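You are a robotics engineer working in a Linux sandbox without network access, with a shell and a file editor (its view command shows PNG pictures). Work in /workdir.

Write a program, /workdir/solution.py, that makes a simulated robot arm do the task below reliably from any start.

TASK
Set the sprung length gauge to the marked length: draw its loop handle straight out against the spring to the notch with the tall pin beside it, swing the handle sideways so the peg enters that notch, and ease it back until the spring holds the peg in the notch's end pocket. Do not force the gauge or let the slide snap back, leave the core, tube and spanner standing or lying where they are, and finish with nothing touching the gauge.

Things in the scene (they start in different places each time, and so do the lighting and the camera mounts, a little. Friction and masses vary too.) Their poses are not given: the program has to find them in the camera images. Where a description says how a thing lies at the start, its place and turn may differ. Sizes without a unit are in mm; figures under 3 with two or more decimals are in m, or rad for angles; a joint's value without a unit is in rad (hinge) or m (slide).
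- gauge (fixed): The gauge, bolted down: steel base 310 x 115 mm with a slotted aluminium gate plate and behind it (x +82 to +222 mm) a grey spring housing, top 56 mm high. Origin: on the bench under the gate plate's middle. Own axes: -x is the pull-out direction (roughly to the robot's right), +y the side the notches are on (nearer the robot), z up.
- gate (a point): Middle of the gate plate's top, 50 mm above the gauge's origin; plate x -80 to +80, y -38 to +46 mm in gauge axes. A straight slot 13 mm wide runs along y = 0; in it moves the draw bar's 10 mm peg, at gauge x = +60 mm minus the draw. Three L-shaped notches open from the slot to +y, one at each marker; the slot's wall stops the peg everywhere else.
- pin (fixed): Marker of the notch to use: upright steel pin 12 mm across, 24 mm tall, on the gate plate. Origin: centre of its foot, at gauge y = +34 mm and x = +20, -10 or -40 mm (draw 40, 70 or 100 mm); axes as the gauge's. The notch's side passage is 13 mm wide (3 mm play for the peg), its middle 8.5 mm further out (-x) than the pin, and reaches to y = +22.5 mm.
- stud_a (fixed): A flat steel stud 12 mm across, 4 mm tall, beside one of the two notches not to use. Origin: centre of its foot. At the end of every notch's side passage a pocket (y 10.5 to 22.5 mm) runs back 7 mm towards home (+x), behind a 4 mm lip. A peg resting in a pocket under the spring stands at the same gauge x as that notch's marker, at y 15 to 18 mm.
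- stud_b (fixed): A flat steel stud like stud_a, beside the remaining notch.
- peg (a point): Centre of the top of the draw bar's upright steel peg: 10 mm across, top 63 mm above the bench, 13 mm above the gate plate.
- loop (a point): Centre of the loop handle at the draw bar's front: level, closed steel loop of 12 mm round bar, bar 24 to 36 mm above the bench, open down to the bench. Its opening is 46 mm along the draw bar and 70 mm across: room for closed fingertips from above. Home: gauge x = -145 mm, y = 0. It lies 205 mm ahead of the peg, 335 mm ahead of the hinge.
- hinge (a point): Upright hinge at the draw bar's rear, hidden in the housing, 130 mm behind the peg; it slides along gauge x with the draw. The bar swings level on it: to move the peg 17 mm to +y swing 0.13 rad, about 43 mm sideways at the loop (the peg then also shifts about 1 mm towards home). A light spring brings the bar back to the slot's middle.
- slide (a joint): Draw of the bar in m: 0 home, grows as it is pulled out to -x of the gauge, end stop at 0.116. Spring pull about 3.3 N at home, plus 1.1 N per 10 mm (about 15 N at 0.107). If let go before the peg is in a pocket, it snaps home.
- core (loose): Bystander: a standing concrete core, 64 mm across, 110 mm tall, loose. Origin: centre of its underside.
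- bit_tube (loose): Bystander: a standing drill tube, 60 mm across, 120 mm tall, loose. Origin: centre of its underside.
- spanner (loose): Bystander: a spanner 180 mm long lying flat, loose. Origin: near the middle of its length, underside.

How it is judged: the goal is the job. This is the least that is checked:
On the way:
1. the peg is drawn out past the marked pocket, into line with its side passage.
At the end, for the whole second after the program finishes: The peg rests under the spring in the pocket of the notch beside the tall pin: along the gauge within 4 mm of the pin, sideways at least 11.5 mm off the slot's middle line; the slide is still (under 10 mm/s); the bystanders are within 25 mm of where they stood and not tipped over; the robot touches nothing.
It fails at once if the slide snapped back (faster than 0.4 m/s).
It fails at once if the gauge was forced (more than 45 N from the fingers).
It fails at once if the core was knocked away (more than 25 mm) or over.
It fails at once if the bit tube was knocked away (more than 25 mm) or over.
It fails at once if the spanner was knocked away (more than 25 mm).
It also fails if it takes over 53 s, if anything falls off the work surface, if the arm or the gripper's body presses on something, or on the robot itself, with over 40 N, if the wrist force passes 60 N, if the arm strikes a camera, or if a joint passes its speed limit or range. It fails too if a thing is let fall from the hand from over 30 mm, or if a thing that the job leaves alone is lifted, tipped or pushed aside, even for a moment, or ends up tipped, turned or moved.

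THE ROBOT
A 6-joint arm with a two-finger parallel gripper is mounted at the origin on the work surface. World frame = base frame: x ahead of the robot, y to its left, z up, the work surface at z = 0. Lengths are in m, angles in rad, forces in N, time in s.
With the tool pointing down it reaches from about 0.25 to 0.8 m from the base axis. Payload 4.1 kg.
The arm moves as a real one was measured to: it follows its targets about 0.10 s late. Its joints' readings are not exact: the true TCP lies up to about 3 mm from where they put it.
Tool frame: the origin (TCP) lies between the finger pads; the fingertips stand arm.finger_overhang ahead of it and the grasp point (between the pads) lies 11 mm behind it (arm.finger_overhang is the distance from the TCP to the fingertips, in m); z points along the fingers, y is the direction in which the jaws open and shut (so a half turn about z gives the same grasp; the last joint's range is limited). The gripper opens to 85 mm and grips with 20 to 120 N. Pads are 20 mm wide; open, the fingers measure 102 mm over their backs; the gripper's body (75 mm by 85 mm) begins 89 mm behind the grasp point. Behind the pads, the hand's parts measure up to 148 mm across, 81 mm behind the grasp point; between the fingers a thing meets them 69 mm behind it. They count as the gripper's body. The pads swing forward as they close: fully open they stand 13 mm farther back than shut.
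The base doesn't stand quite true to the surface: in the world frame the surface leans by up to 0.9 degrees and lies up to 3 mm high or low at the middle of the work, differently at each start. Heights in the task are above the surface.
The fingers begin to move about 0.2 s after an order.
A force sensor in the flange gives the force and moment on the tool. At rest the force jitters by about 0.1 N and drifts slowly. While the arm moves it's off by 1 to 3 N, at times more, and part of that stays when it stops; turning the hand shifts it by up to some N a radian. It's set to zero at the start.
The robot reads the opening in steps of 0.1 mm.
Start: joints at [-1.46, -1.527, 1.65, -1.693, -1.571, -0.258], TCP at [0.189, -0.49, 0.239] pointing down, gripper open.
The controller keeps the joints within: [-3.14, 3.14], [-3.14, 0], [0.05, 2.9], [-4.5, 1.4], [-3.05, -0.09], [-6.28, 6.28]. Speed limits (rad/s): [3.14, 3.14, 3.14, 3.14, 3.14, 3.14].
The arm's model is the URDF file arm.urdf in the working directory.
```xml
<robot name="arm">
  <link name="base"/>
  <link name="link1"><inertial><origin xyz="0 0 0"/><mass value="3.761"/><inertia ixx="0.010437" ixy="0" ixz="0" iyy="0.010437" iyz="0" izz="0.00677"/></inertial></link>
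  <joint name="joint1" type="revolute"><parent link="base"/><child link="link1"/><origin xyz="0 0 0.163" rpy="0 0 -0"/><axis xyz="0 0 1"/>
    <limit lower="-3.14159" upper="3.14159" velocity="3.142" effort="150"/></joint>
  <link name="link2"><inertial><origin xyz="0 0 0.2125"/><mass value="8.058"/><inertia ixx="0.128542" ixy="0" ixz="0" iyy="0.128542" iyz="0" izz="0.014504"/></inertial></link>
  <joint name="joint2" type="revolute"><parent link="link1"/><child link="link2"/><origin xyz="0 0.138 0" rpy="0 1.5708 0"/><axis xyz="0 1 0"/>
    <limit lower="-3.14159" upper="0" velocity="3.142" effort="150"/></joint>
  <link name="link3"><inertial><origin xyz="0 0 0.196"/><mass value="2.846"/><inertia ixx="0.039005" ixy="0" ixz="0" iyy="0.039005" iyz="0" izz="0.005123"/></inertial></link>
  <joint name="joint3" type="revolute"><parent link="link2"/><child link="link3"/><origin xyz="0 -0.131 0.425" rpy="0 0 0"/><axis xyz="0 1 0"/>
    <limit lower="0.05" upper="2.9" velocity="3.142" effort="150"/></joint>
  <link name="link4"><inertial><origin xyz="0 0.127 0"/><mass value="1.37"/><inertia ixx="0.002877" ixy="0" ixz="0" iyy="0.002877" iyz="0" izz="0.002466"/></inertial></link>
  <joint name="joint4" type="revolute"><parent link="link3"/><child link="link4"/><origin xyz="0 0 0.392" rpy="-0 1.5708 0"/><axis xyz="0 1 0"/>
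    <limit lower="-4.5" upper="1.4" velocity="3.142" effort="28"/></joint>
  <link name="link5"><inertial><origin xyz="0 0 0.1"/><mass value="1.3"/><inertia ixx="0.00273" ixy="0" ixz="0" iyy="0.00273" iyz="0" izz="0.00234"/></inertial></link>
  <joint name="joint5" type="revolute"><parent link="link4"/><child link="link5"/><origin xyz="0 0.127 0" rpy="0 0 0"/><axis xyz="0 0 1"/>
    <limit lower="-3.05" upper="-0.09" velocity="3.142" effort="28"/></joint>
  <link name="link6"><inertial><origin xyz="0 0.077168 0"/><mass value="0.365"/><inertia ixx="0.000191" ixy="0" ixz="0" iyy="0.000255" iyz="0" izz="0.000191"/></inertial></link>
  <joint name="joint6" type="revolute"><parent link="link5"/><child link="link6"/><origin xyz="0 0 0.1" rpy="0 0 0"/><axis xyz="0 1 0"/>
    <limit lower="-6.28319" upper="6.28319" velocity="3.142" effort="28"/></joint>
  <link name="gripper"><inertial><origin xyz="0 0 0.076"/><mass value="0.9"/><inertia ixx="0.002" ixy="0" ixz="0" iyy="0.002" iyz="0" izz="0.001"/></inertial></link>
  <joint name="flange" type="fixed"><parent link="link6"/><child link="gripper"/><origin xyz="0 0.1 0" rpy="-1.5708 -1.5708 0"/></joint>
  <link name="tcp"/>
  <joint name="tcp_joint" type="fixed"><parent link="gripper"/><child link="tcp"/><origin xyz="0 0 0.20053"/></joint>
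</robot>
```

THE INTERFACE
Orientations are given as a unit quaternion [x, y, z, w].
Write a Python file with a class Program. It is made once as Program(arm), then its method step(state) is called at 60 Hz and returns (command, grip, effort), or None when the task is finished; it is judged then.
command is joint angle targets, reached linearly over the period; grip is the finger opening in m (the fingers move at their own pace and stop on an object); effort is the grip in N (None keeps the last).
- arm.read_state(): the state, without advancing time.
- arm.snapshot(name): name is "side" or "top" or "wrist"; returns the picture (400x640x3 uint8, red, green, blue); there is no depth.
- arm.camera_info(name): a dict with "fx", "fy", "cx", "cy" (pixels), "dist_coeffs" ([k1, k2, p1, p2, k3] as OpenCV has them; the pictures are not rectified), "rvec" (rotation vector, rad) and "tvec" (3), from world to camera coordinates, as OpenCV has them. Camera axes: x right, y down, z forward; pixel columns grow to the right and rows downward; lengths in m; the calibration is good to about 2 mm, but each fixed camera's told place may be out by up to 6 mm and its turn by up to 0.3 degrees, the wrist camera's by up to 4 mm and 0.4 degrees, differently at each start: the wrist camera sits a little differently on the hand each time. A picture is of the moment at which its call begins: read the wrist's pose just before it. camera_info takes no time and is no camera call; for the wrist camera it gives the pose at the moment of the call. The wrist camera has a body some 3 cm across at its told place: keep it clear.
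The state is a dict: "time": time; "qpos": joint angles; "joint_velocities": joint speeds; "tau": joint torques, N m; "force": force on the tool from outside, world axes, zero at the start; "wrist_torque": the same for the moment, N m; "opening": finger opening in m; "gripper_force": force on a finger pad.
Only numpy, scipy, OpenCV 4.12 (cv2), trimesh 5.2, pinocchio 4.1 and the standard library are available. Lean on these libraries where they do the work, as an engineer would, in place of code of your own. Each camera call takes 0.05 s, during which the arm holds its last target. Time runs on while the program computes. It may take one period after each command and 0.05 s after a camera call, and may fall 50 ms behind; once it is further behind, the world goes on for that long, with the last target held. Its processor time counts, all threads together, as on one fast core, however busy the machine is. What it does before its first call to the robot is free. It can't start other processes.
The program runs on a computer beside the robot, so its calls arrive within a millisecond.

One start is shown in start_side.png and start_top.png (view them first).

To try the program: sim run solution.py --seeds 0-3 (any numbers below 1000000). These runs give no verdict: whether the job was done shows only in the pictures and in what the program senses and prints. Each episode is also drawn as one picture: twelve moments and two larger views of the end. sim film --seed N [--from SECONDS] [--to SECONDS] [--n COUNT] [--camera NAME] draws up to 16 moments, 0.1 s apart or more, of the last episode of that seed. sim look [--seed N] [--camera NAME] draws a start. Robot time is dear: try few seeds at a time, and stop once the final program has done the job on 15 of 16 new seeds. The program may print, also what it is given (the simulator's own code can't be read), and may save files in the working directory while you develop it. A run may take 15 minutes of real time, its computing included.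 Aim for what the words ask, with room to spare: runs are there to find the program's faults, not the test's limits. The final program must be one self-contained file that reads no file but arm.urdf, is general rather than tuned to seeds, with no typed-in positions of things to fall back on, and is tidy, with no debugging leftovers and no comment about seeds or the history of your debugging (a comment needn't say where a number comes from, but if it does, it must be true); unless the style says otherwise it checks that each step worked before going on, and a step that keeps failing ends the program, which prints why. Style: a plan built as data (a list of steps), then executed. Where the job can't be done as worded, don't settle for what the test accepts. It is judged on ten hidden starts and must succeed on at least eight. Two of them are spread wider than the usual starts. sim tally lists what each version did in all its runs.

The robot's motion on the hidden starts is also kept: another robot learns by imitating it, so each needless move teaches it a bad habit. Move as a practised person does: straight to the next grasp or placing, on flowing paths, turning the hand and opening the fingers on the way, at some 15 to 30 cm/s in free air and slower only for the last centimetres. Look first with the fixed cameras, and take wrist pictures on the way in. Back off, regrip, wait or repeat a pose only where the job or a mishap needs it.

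View /workdir/start_side.png

View /workdir/start_top.png

```bash
cd /workdir; ls -la; sim --help; sim run --help; sim look --help; sim film --help; nproc; python -V
```

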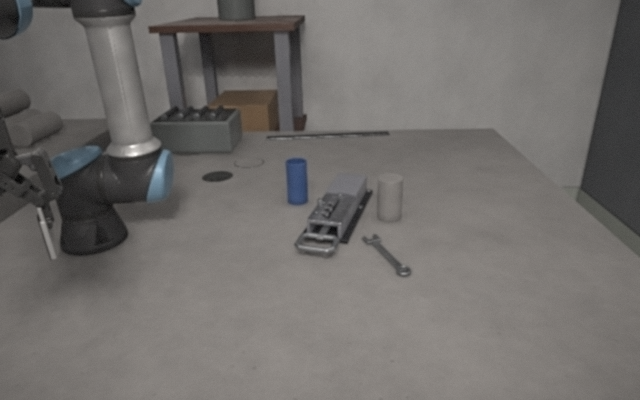

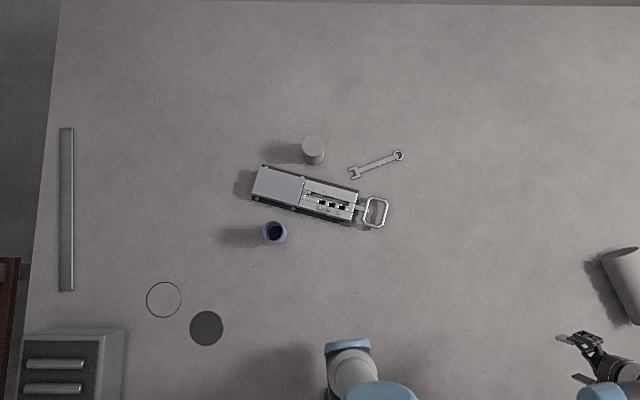

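```text
total 600
drwxr-xr-x  3 agent agent   4096 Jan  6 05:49 .
drwxr-xr-x 23 root  root    4096 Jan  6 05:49 ..
-rw-r--r--  1 agent agent   2854 Jan  1  1970 arm.urdf
drwxr-xr-x  2 agent agent   4096 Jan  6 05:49 pics
-rw-r--r--  1 agent agent 287264 Jan  1  1970 start_side.png
-rw-r--r--  1 agent agent 306995 Jan  1  1970 start_top.png
usage: sim [-h] {run,look,film,tally} ...

positional arguments:
  {run,look,film,tally}

options:
  -h, --help            show this help message and exit
usage: sim run [-h] [--seeds SEEDS] [--film] program

positional arguments:
  program

options:
  -h, --help     show this help message and exit
  --seeds SEEDS
  --film
usage: sim look [-h] [--seed SEED] [--camera CAMERA]

options:
  -h, --help       show this help message and exit
  --seed SEED
  --camera CAMERA
usage: sim film [-h] [--seed SEED] [--from START] [--to STOP] [--n N]
                [--camera CAMERA]

options:
  -h, --help       show this help message and exit
  --seed SEED
  --from START
  --to STOP
  --n N
  --camera CAMERA
4
Python 3.13.15
```

```bash
cd /workdir; sim look --seed 1; sim look --seed 2 --camera top;  sim look --seed 2 --camera wrist; ls pics; sim tally; python -c "
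import cv2
im=cv2.imread('start_top.png');cv2.imwrite('pics/z.png',cv2.resize(im[120:260,220:420],None,fx=6,fy=6,interpolation=cv2.INTER_CUBIC))
im=cv2.imread('start_side.png');cv2.imwrite('pics/z2.png',cv2.resize(im[150:290,250:450],None,fx=6,fy=6,interpolation=cv2.INTER_CUBIC))"
```

View /workdir/pics/z.png

View /workdir/pics/z2.png

```text
picture: /workdir/pics/look_1.png
picture: /workdir/pics/look_2.png
picture: /workdir/pics/look_3.png
look_1.png
look_2.png
look_3.png
no runs yet
```

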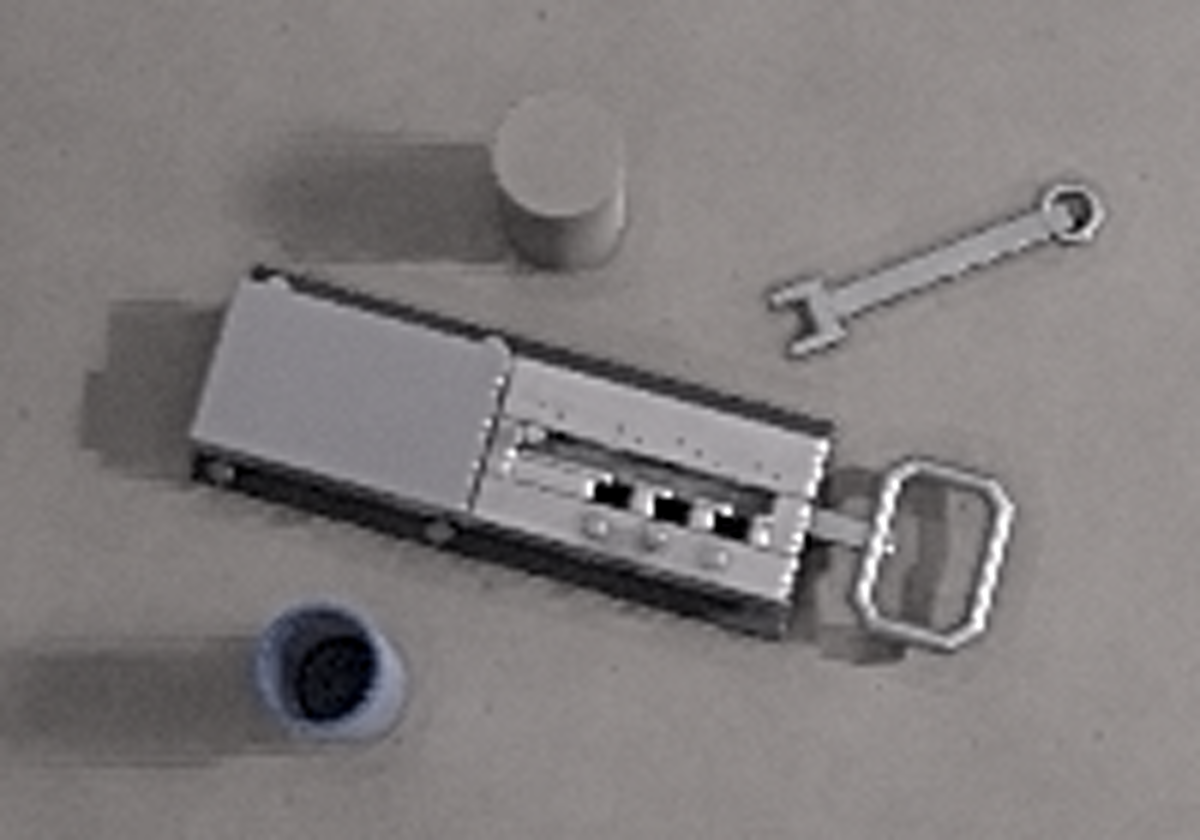

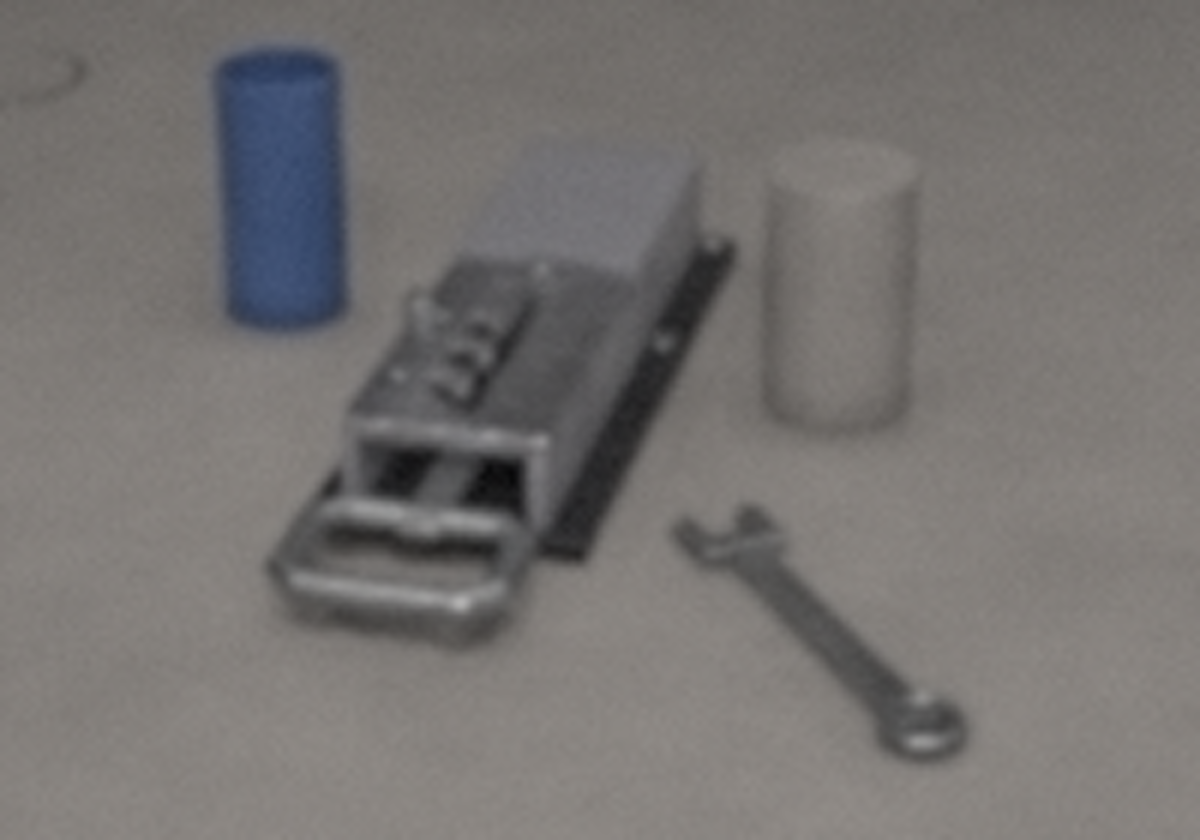

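View /workdir/pics/look_1.png

View /workdir/pics/look_2.png

View /workdir/pics/look_3.png

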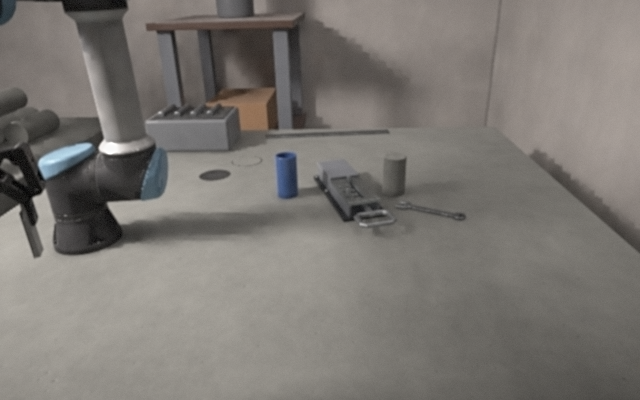

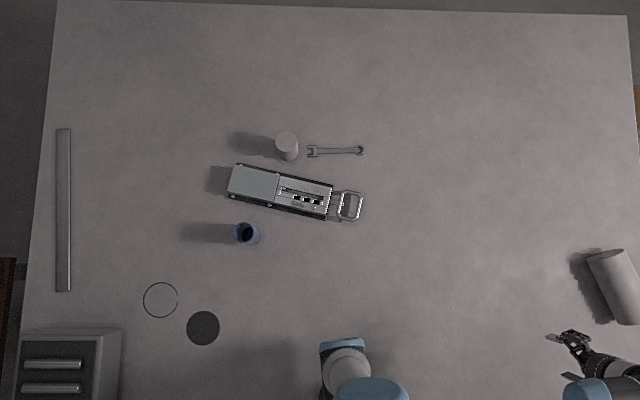

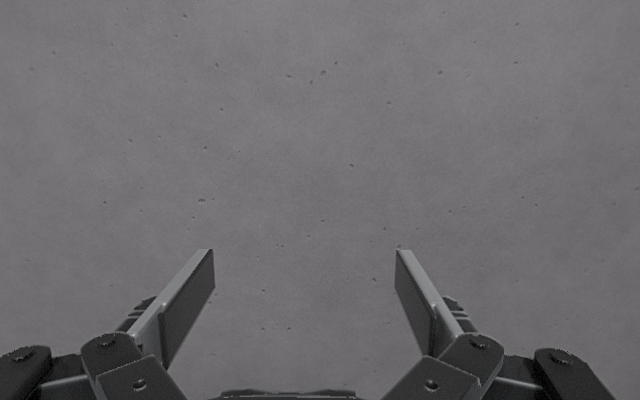

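```bash
cd /workdir; mkdir -p data; cat > probe0.py <<'E'
import numpy as np, pickle, time, os, glob
class Program:
    def __init__(s, arm):
        s.arm=arm
    def step(s, st):
        a=s.arm
        d={'state':st,'over':a.finger_overhang}
        for n in ('top','side','wrist'):
            d[n+'_info']=a.camera_info(n); d[n]=a.snapshot(n)
        k=len(glob.glob('/workdir/data/f_*.pkl'))
        pickle.dump(d,open('/workdir/data/f_%d_%d.pkl'%(time.time()*1000,os.getpid()),'wb'))
        print({k:v for k,v in d.items() if k not in('top','side','wrist')})
        return None
E
time sim run probe0.py --seeds 0-11 | cut -c1-2500 | head -30; ls data
```

```text
seed 0: ran (1.45 s)
  peaks (forces smoothed over 0.04 s; joint_speed as a share of its limit): {'wrist_N': 0.02, 'joint_speed': 0.0}
  printed:
    {'state': {'time': 0.0, 'qpos': array([-1.4601  , -1.527108,  1.649616, -1.6932  , -1.5708  , -0.25812 ]), 'joint_velocities': array([-1.42905294e-05, -3.19393596e-04, -1.43425986e-03, -1.98605042e-04,
           -1.40078708e-03,  1.70820101e-04]), 'tau': array([-1.35824012e-01, -2.44028449e+01, -2.29910951e+01, -2.53265896e+00,
            9.97122644e-04,  3.95813224e-03]), 'force': array([0., 0., 0.]), 'wrist_torque': array([-4.09593247e-05, -5.76310784e-04,  3.48616387e-04]), 'gripper_force': 0.0, 'opening': 0.08536}, 'over': 0.008, 'top_info': {'fx': 395.6724285585659, 'fy': 395.6724285585659, 'cx': 321.2859010036855, 'cy': 207.46851902296416, 'dist_coeffs': array([0.01096157, 0.        , 0.        , 0.        , 0.        ]), 'rvec': array([ 2.14112596, -2.15780114,  0.13751321]), 'tvec': array([0.07832041, 0.56454041, 1.1353415 ])}, 'side_info': {'fx': 464.96073397067465, 'fy': 464.96073397067465, 'cx': 322.39819947404544, 'cy': 195.676466013637, 'dist_coeffs': array([-0.0004742,  0.       ,  0.       ,  0.       ,  0.       ]), 'rvec': array([ 1.96218891,  0.05006711, -0.02054769]), 'tvec': array([-0.56667255,  0.07962947,  1.11878268])}, 'wrist_info': {'fx':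 397.76708756570645, 'fy': 397.76708756570645, 'cx': 318.5682408040781, 'cy': 204.45712549247926, 'dist_coeffs': array([0.01532562, 0.        , 0.        , 0.        , 0.        ]), 'rvec': array([-0.56486509,  3.02487997,  0.36552944]), 'tvec': array([-0.00676921,  0.47861779,  0.54985859])}}
seed 1: ran (1.45 s)
  peaks (forces smoothed over 0.04 s; joint_speed as a share of its limit): {'wrist_N': 0.03, 'joint_speed': 0.0}
  printed:
    {'state': {'time': 0.0, 'qpos': array([-1.4601  , -1.527096,  1.649604, -1.6932  , -1.5708  , -0.258096]), 'joint_velocities': array([-0.00014925,  0.00025308, -0.0006773 , -0.00039899,  0.00155886,
            0.00096654]), 'tau': array([ 3.16686738e-01, -2.47324803e+01, -2.29537675e+01, -2.51817858e+00,
            3.39252474e-02,  9.17720470e-03]), 'force': array([0., 0., 0.]), 'wrist_torque': array([0.00667977, 0.00445292, 0.00251701]), 'gripper_force': 0.0, 'opening': 0.08536}, 'over': 0.008, 'top_info': {'fx': 395.6724285585659, 'fy': 395.6724285585659, 'cx': 321.2859010036855, 'cy': 207.46851902296416, 'dist_coeffs': array([0.01096157, 0.        , 0.        , 0.        , 0.        ]), 'rvec': array([ 2.13147424, -2.17496526,  0.13947645]), 'tvec': array([0.10041626, 0.55969507, 1.15791552])}, 'side_info': {'fx': 464.96073397067465, 'fy': 464.96073397067465, 'cx': 322.39819947404544, 'cy': 195.676466013637, 'dist_coeffs': array([-0.0004742,  0.       ,  0.       ,  0.       ,  0.       ]), 'rvec': array([ 1.98675335,  0.0063045 , -0.0583426 ]), 'tvec': array([-0.56165172,  0.10732162,  1.11532772])}, 'wrist_info': {'fx': 397.76708756570645, 'fy': 397.76708756570645, 'cx': 318.5682408040781, 'cy': 204.45712549247926, 'dist_coeffs': array([0.01532562, 0.        , 0.        , 0.        , 0.        ]), 'rvec': array([-0.56486487,  3.02488007,  0.36552952]), 'tvec': array([-0.00677104,  0.4786171 ,  0.54986046])}}
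seed 2: ran (1.45 s)
  peaks (forces smoothed over 0.04 s; joint_speed as a share of its limit): {'wrist_N': 0.02, 'joint_speed': 0.0}
  printed:
    {'state': {'time': 0.0, 'qpos': array([-1.460088, -1.527096,  1.649604, -1.6932  , -1.5708  , -0.258096]), 'joint_velocities': array([-0.00058824, -0.0004189 ,  0.00044919,  0.00024574,  0.00034742,
           -0.00083732]), 'tau': array([-2.41039236e-01, -2.43531833e+01, -2.29984767e+01, -2.53583130e+00,
           -3.30643881e-03, -7.12537957e-03]), 'force': array([0., 0., 0.]), 'wrist_torque': array([-0.00010254,  0.00097042,  0.00073179]), 'gripper_force': 0.0, 'opening': 0.08536}, 'over': 0.008, 'top_info': {'fx': 395.6724285585659, 'fy': 395.6724285585659, 'cx': 321.2859010036855, 'cy': 207.46851902296416, 'dist_coeffs': array([0.01096157, 0.        , 0.        , 0.        , 0.        ]), 'rvec': array([ 2.1721854 , -2.13854322,  0.16886994]), 'tvec': array([0.06644416, 0.56841493, 1.15674605])}, 'side_info': {'fx': 464.96073397067465, 'fy': 464.96073397067465, 'cx': 322.39819947404544, 'cy': 195.676466013637, 'dist_coeffs': array([-0.0004742,  0.       ,  0.       ,  0.       ,  0.       ]), 'rvec': array([ 1.99991773,  0.04638534, -0.00727925]), 'tvec': array([-0.57424824,  0.07120522,  1.1122427 ])}, 'wrist_info': {'fx': 397.76708756570645, 'fy': 397.76708756570645, 'cx': 318.5682408040781, 'cy': 204.45712549247926, 'dist_coeffs': array([0.01532562, 0.        , 0.        , 0.        , 0.        ]), 'rvec': array([-0.56486549,  3.02487992,  0.36552944]), 'tvec': array([-0.00677522,  0.47861477,  0.54986298])}}
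seed 3: ran (1.45 s)
  peaks (forces smoothed over 0.04 s; joint_speed as a share of its limit): {'wrist_N': 0.02, 'joint_speed': 0.0}
  printed:
    {'state': {'time': 0.0, 'qpos': array([-1.4601  , -1.527096,  1.649604, -1.6932  , -1.570788, -0.258096]), 'joint_velocities': array([-0.00062218,  0.00055467, -0.00058204,  0.0011495 , -0.00068624,
           -0.00065074]), 'tau': array([-4.14957580e-01, -2.46676782e+01, -2.29680855e+01, -2.51206469e+00,
           -1.80520298e-02, -1.39397474e-03]), 'force': array([0., 0., 0.]), 'wrist_torque': array([-0.00525861,  0.00082364,  0.00400877]), 'gripper_force': 0.0, 'opening': 0.08536}, 'over': 0.008, 'top_info': {'fx': 395.6724285585659, 'fy': 395.6724285585659, 'cx': 321.2859010036855, 'cy': 207.46851902296416, 'dist_coeffs': array([0.01096157, 0.        , 0.        , 0.        , 0.        ]), 'rvec': array([ 2.17610413, -2.12719448,  0.11855381]), 'tvec': array([0.08791439, 0.54592417, 1.16182279])}, 'side_info': {'fx': 464.96073397067465, 'fy': 464.96073397067465, 'cx': 322.39819947404544, 'cy': 195.676466013637, 'dist_coeffs': array([-0.0004742,  0.       ,  0.       ,  0.       ,  0.       ]), 'rvec': array([ 1.97070956,  0.05480856, -0.00198004]), 'tvec': array([-0.55243428,  0.07450252,  1.08882245])}, 'wrist_info': {'fx': 397.76708756570645, 'fy': 397.76708756570645, 'cx': 318.5682408040781, 'cy': 204.45712549247926, 'dist_coeffs': array([0.01532562, 0.        , 0.        , 0.        , 0.        ]), 'rvec': array([-0.5648655 ,  3.02487995,  0.36552887]), 'tvec': array([-0.00677113,  0.4786166 ,  0.54985924])}}
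seed 4: ran (1.45 s)
  peaks (forces smoothed over 0.04 s; joint_speed as a share of its limit): {'wrist_N': 0.02, 'joint_speed': 0.0}
  printed:
    {'state': {'time': 0.0, 'qpos': array([-1.4601  , -1.527096,  1.649604, -1.693188, -1.5708  , -0.258096]), 'joint_velocities': array([-0.00016429,  0.00024533, -0.0004712 , -0.00044984, -0.0010187 ,
            0.00045738]), 'tau': array([ 2.65338869e-01, -2.48405702e+01, -2.29516304e+01, -2.51200936e+00,
            9.51949809e-03, -5.33325454e-03]), 'force': array([0., 0., 0.]), 'wrist_torque': array([ 0.00093284, -0.00174471,  0.00816441]), 'gripper_force': 0.0, 'opening': 0.08536}, 'over': 0.008, 'top_info': {'fx': 395.6724285585659, 'fy': 395.6724285585659, 'cx': 321.2859010036855, 'cy': 207.46851902296416, 'dist_coeffs': array([0.01096157, 0.        , 0.        , 0.        , 0.        ]), 'rvec': array([ 2.15676351, -2.13311963,  0.13345507]), 'tvec': array([0.08772746, 0.5669    , 1.15982427])}, 'side_info': {'fx': 464.96073397067465, 'fy': 464.96073397067465, 'cx': 322.39819947404544, 'cy': 195.676466013637, 'dist_coeffs': array([-0.0004742,  0.       ,  0.       ,  0.       ,  0.       ]), 'rvec': array([ 1.98452068,  0.07793683, -0.06159368]), 'tvec': array([-0.53805737,  0.08759336,  1.16742391])}, 'wrist_info': {'fx': 397.76708756570645, 'fy': 397.76708756570645, 'cx': 318.5682408040781, 'cy': 204.45712549247926, 'dist_coeffs': array([0.01532562, 0.        , 0.        , 0.        , 0.        ]), 'rvec': array([-0.56486536,  3.02488   ,  0.36552944]), 'tvec': array([-0.00677057,  0.47861793,  0.54986058])}}
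f_1799214609183_1087.pkl
f_1799214609610_1084.pkl
f_1799214610124_1085.pkl
f_1799214610136_1086.pkl
f_1799214612671_1538.pkl
f_1799214613085_1541.pkl
f_1799214613403_1547.pkl
f_1799214614036_1544.pkl
f_1799214616337_2026.pkl
f_1799214616435_2037.pkl
f_1799214617020_2040.pkl

real	0m10.121s
user	0m0.028s
sys	0m0.009s
```

```bash
cd /workdir; sleep 3; ls data|wc -l; cat > an0.py <<'E'
import pickle,glob,cv2,numpy as np,pinocchio as pin
np.set_printoptions(precision=4,suppress=True)
fs=sorted(glob.glob('data/f_*.pkl'))
D=[pickle.load(open(f,'rb')) for f in fs]
m=pin.buildModelFromUrdf('arm.urdf');dd=m.createData()
d=D[0];pin.framesForwardKinematics(m,dd,d['state']['qpos']);T=dd.oMf[m.getFrameId('tcp')].homogeneous
print(T)
for n in('top','side','wrist'):
    i=d[n+'_info'];R=cv2.Rodrigues(i['rvec'])[0];C=np.eye(4);C[:3,:3]=R.T;C[:3,3]=-R.T@i['tvec'];print(n,C)
print(np.linalg.inv(T)@C)
ims=[cv2.resize(d['top'][100:300,170:470,::-1],None,fx=1.6,fy=1.6) for d in D]
while len(ims)%3: ims.append(ims[0]*0)
cv2.imwrite('pics/z.png',np.vstack([np.hstack(ims[i:i+3]) for i in range(0,len(ims),3)]))
E
python an0.py
```

View /workdir/pics/z.png

```text
12
[[ 0.3605 -0.9328 -0.      0.1893]
 [-0.9328 -0.3605  0.0001 -0.4897]
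 [-0.0001 -0.     -1.      0.2391]
 [ 0.      0.      0.      1.    ]]
top [[ 0.0144 -0.99    0.1406  0.3991]
 [-0.9998 -0.0166 -0.0143  0.0924]
 [ 0.0165 -0.1404 -0.99    1.2238]
 [ 0.      0.      0.      1.    ]]
side [[ 0.9992  0.0295 -0.0262  0.6009]
 [ 0.0361 -0.4158  0.9087 -0.9604]
 [ 0.0159 -0.909  -0.4166  0.5372]
 [ 0.      0.      0.      1.    ]]
wrist [[-0.9327 -0.3507 -0.0847  0.2081]
 [-0.3608  0.9058  0.2224 -0.5582]
 [-0.0012  0.238  -0.9713  0.4202]
 [ 0.      0.      0.      1.    ]]
[[ 0.0003 -0.9713 -0.2379  0.0707]
 [ 1.      0.0006 -0.0011  0.0071]
 [ 0.0012 -0.2379  0.9713 -0.181 ]
 [ 0.      0.      0.      1.    ]]
```

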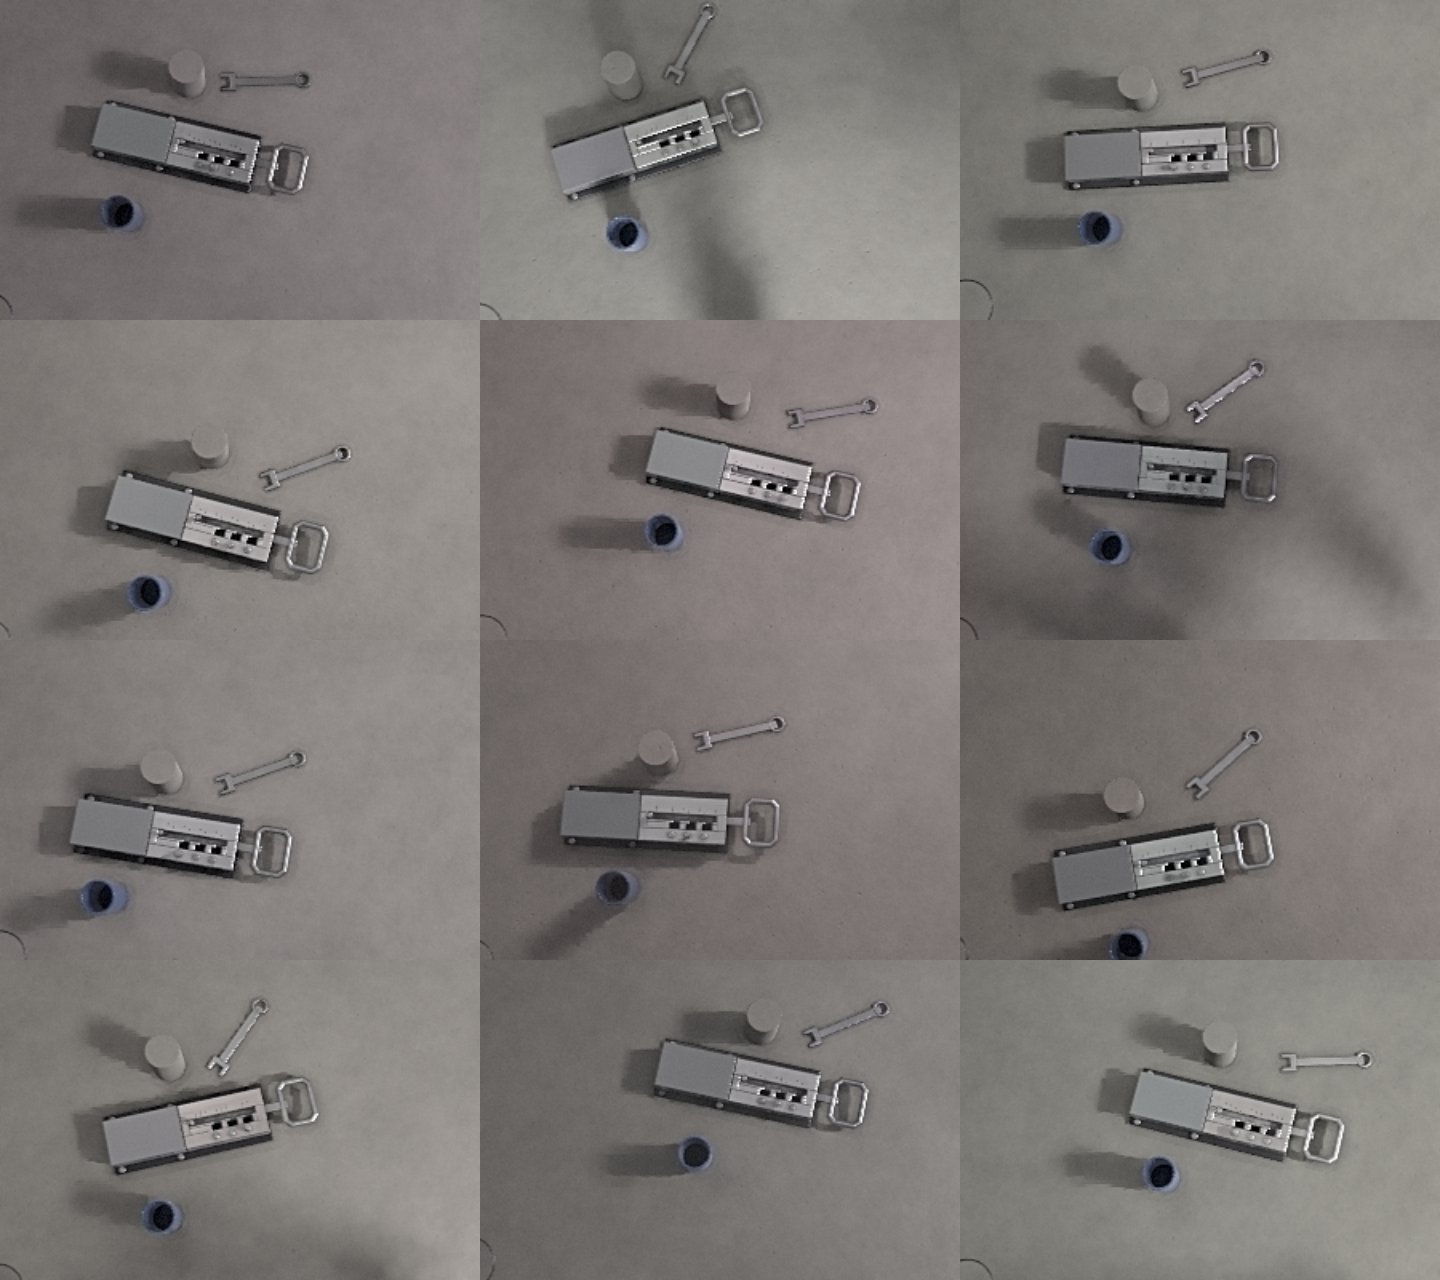

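```bash
cd /workdir; cat > common.py <<'E'
import numpy as np, cv2, pinocchio as pin
MM=1e-3
def rot_z(a):
    c,s=np.cos(a),np.sin(a); return np.array([[c,-s,0],[s,c,0],[0,0,1.]])
class View:
    def __init__(s,img,info):
        s.rgb=img; s.grey=cv2.cvtColor(img,cv2.COLOR_RGB2GRAY).astype(np.float32)
        s.R=cv2.Rodrigues(np.asarray(info['rvec'],float))[0]; s.t=np.asarray(info['tvec'],float)
        s.f=np.array([info['fx'],info['fy']]); s.c=np.array([info['cx'],info['cy']]); s.k=info['dist_coeffs'][0]
        s.centre=-s.R.T@s.t
    def project(s,P):
        p=P@s.R.T+s.t; u=p[...,:2]/p[...,2:]
        return u*(1+s.k*(u*u).sum(-1,keepdims=True))*s.f+s.c
    def sample(s,P,img=None):
        u=s.project(P).astype(np.float32)
        return cv2.remap(s.grey if img is None else img,u[...,0],u[...,1],cv2.INTER_LINEAR,borderMode=cv2.BORDER_REPLICATE)
def coarse(v):
    cell=0.004
    xs=np.arange(0.1,0.95,cell); ys=np.arange(-0.55,0.65,cell)
    X,Y=np.meshgrid(xs,ys)
    g=np.log(v.sample(np.dstack([X,Y,X*0+0.04]),cv2.GaussianBlur(v.grey,(0,0),0.7))+8)
    band=lambda a:cv2.GaussianBlur(a,(0,0),0.8)-cv2.GaussianBlur(a,(0,0),4)
    g=band(g)
    n=62; U,V=np.meshgrid(np.arange(-n,n+1)*4.,np.arange(-n,n+1)*4.)
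    best=(-1,)
    for yaw in np.pi/2+np.radians(np.arange(-60,61,3)):
        x=np.cos(yaw)*U+np.sin(yaw)*V+20; y=-np.sin(yaw)*U+np.cos(yaw)*V
        box=lambda a,b,c,d:(x>a)&(x<b)&(y>c)&(y<d)
        t=np.zeros(U.shape,np.float32)
        t[box(-84,226,-53,62)]=-0.9; t[box(-80,222,-38,46)]=0.25; t[box(-60,66,-6.5,6.5)]=-0.3
        for m in (20,-10,-40): t[box(m-15,m+5,6,22.5)]=-1.3
        t[box(-180,-110,-47,47)&~box(-168,-122,-35,35)]=0.25
        r=cv2.matchTemplate(g,band(t),cv2.TM_CCORR_NORMED)
        _,s,_,(i,j)=cv2.minMaxLoc(r)
        if s>best[0]: best=(s,xs[i+n]-0.02*np.cos(yaw),ys[j+n]-0.02*np.sin(yaw),yaw)
    return best
E
cat > an1.py <<'E'
from common import *
import pickle,glob,time
out=[]
for f in sorted(glob.glob('data/f_*.pkl')):
    d=pickle.load(open(f,'rb'));v=View(d['top'],d['top_info']);t=time.process_time();b=coarse(v);print(np.round(b,3),time.process_time()-t)
    X,Y=np.meshgrid(np.arange(-220,260)*MM,np.arange(100,-100,-1)*MM)
    P=np.dstack([X,Y,X*0+.05])@rot_z(b[3]).T+[b[1],b[2],0]
    im=v.sample(P,v.rgb)[...,::-1].copy();cv2.rectangle(im,(140,54),(300,138),(0,0,255),1);out.append(im)
cv2.imwrite('pics/z.png',np.vstack([np.hstack(out[i:i+3]) for i in range(0,12,3)]))
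E
python an1.py
```

View /workdir/pics/z.png

```text
[0.735 0.608 0.13  1.361] 0.07643821499999998
[0.68  0.638 0.187 1.885] 0.072290615
[0.686 0.586 0.138 1.676] 0.06506166700000005
[0.763 0.503 0.095 1.309] 0.06975642299999996
[0.733 0.596 0.01  1.361] 0.070580231
[0.742 0.598 0.114 1.466] 0.07092842499999996
[0.738 0.509 0.186 1.414] 0.07308050499999996
[0.734 0.555 0.146 1.518] 0.06530021100000005
[0.746 0.476 0.114 1.78 ] 0.06880160200000018
[0.733 0.604 0.118 1.78 ] 0.07188256800000015
[ 0.673  0.633 -0.026  1.414] 0.0703311729999998
[0.689 0.583 0.007 1.309] 0.07083524200000002
```

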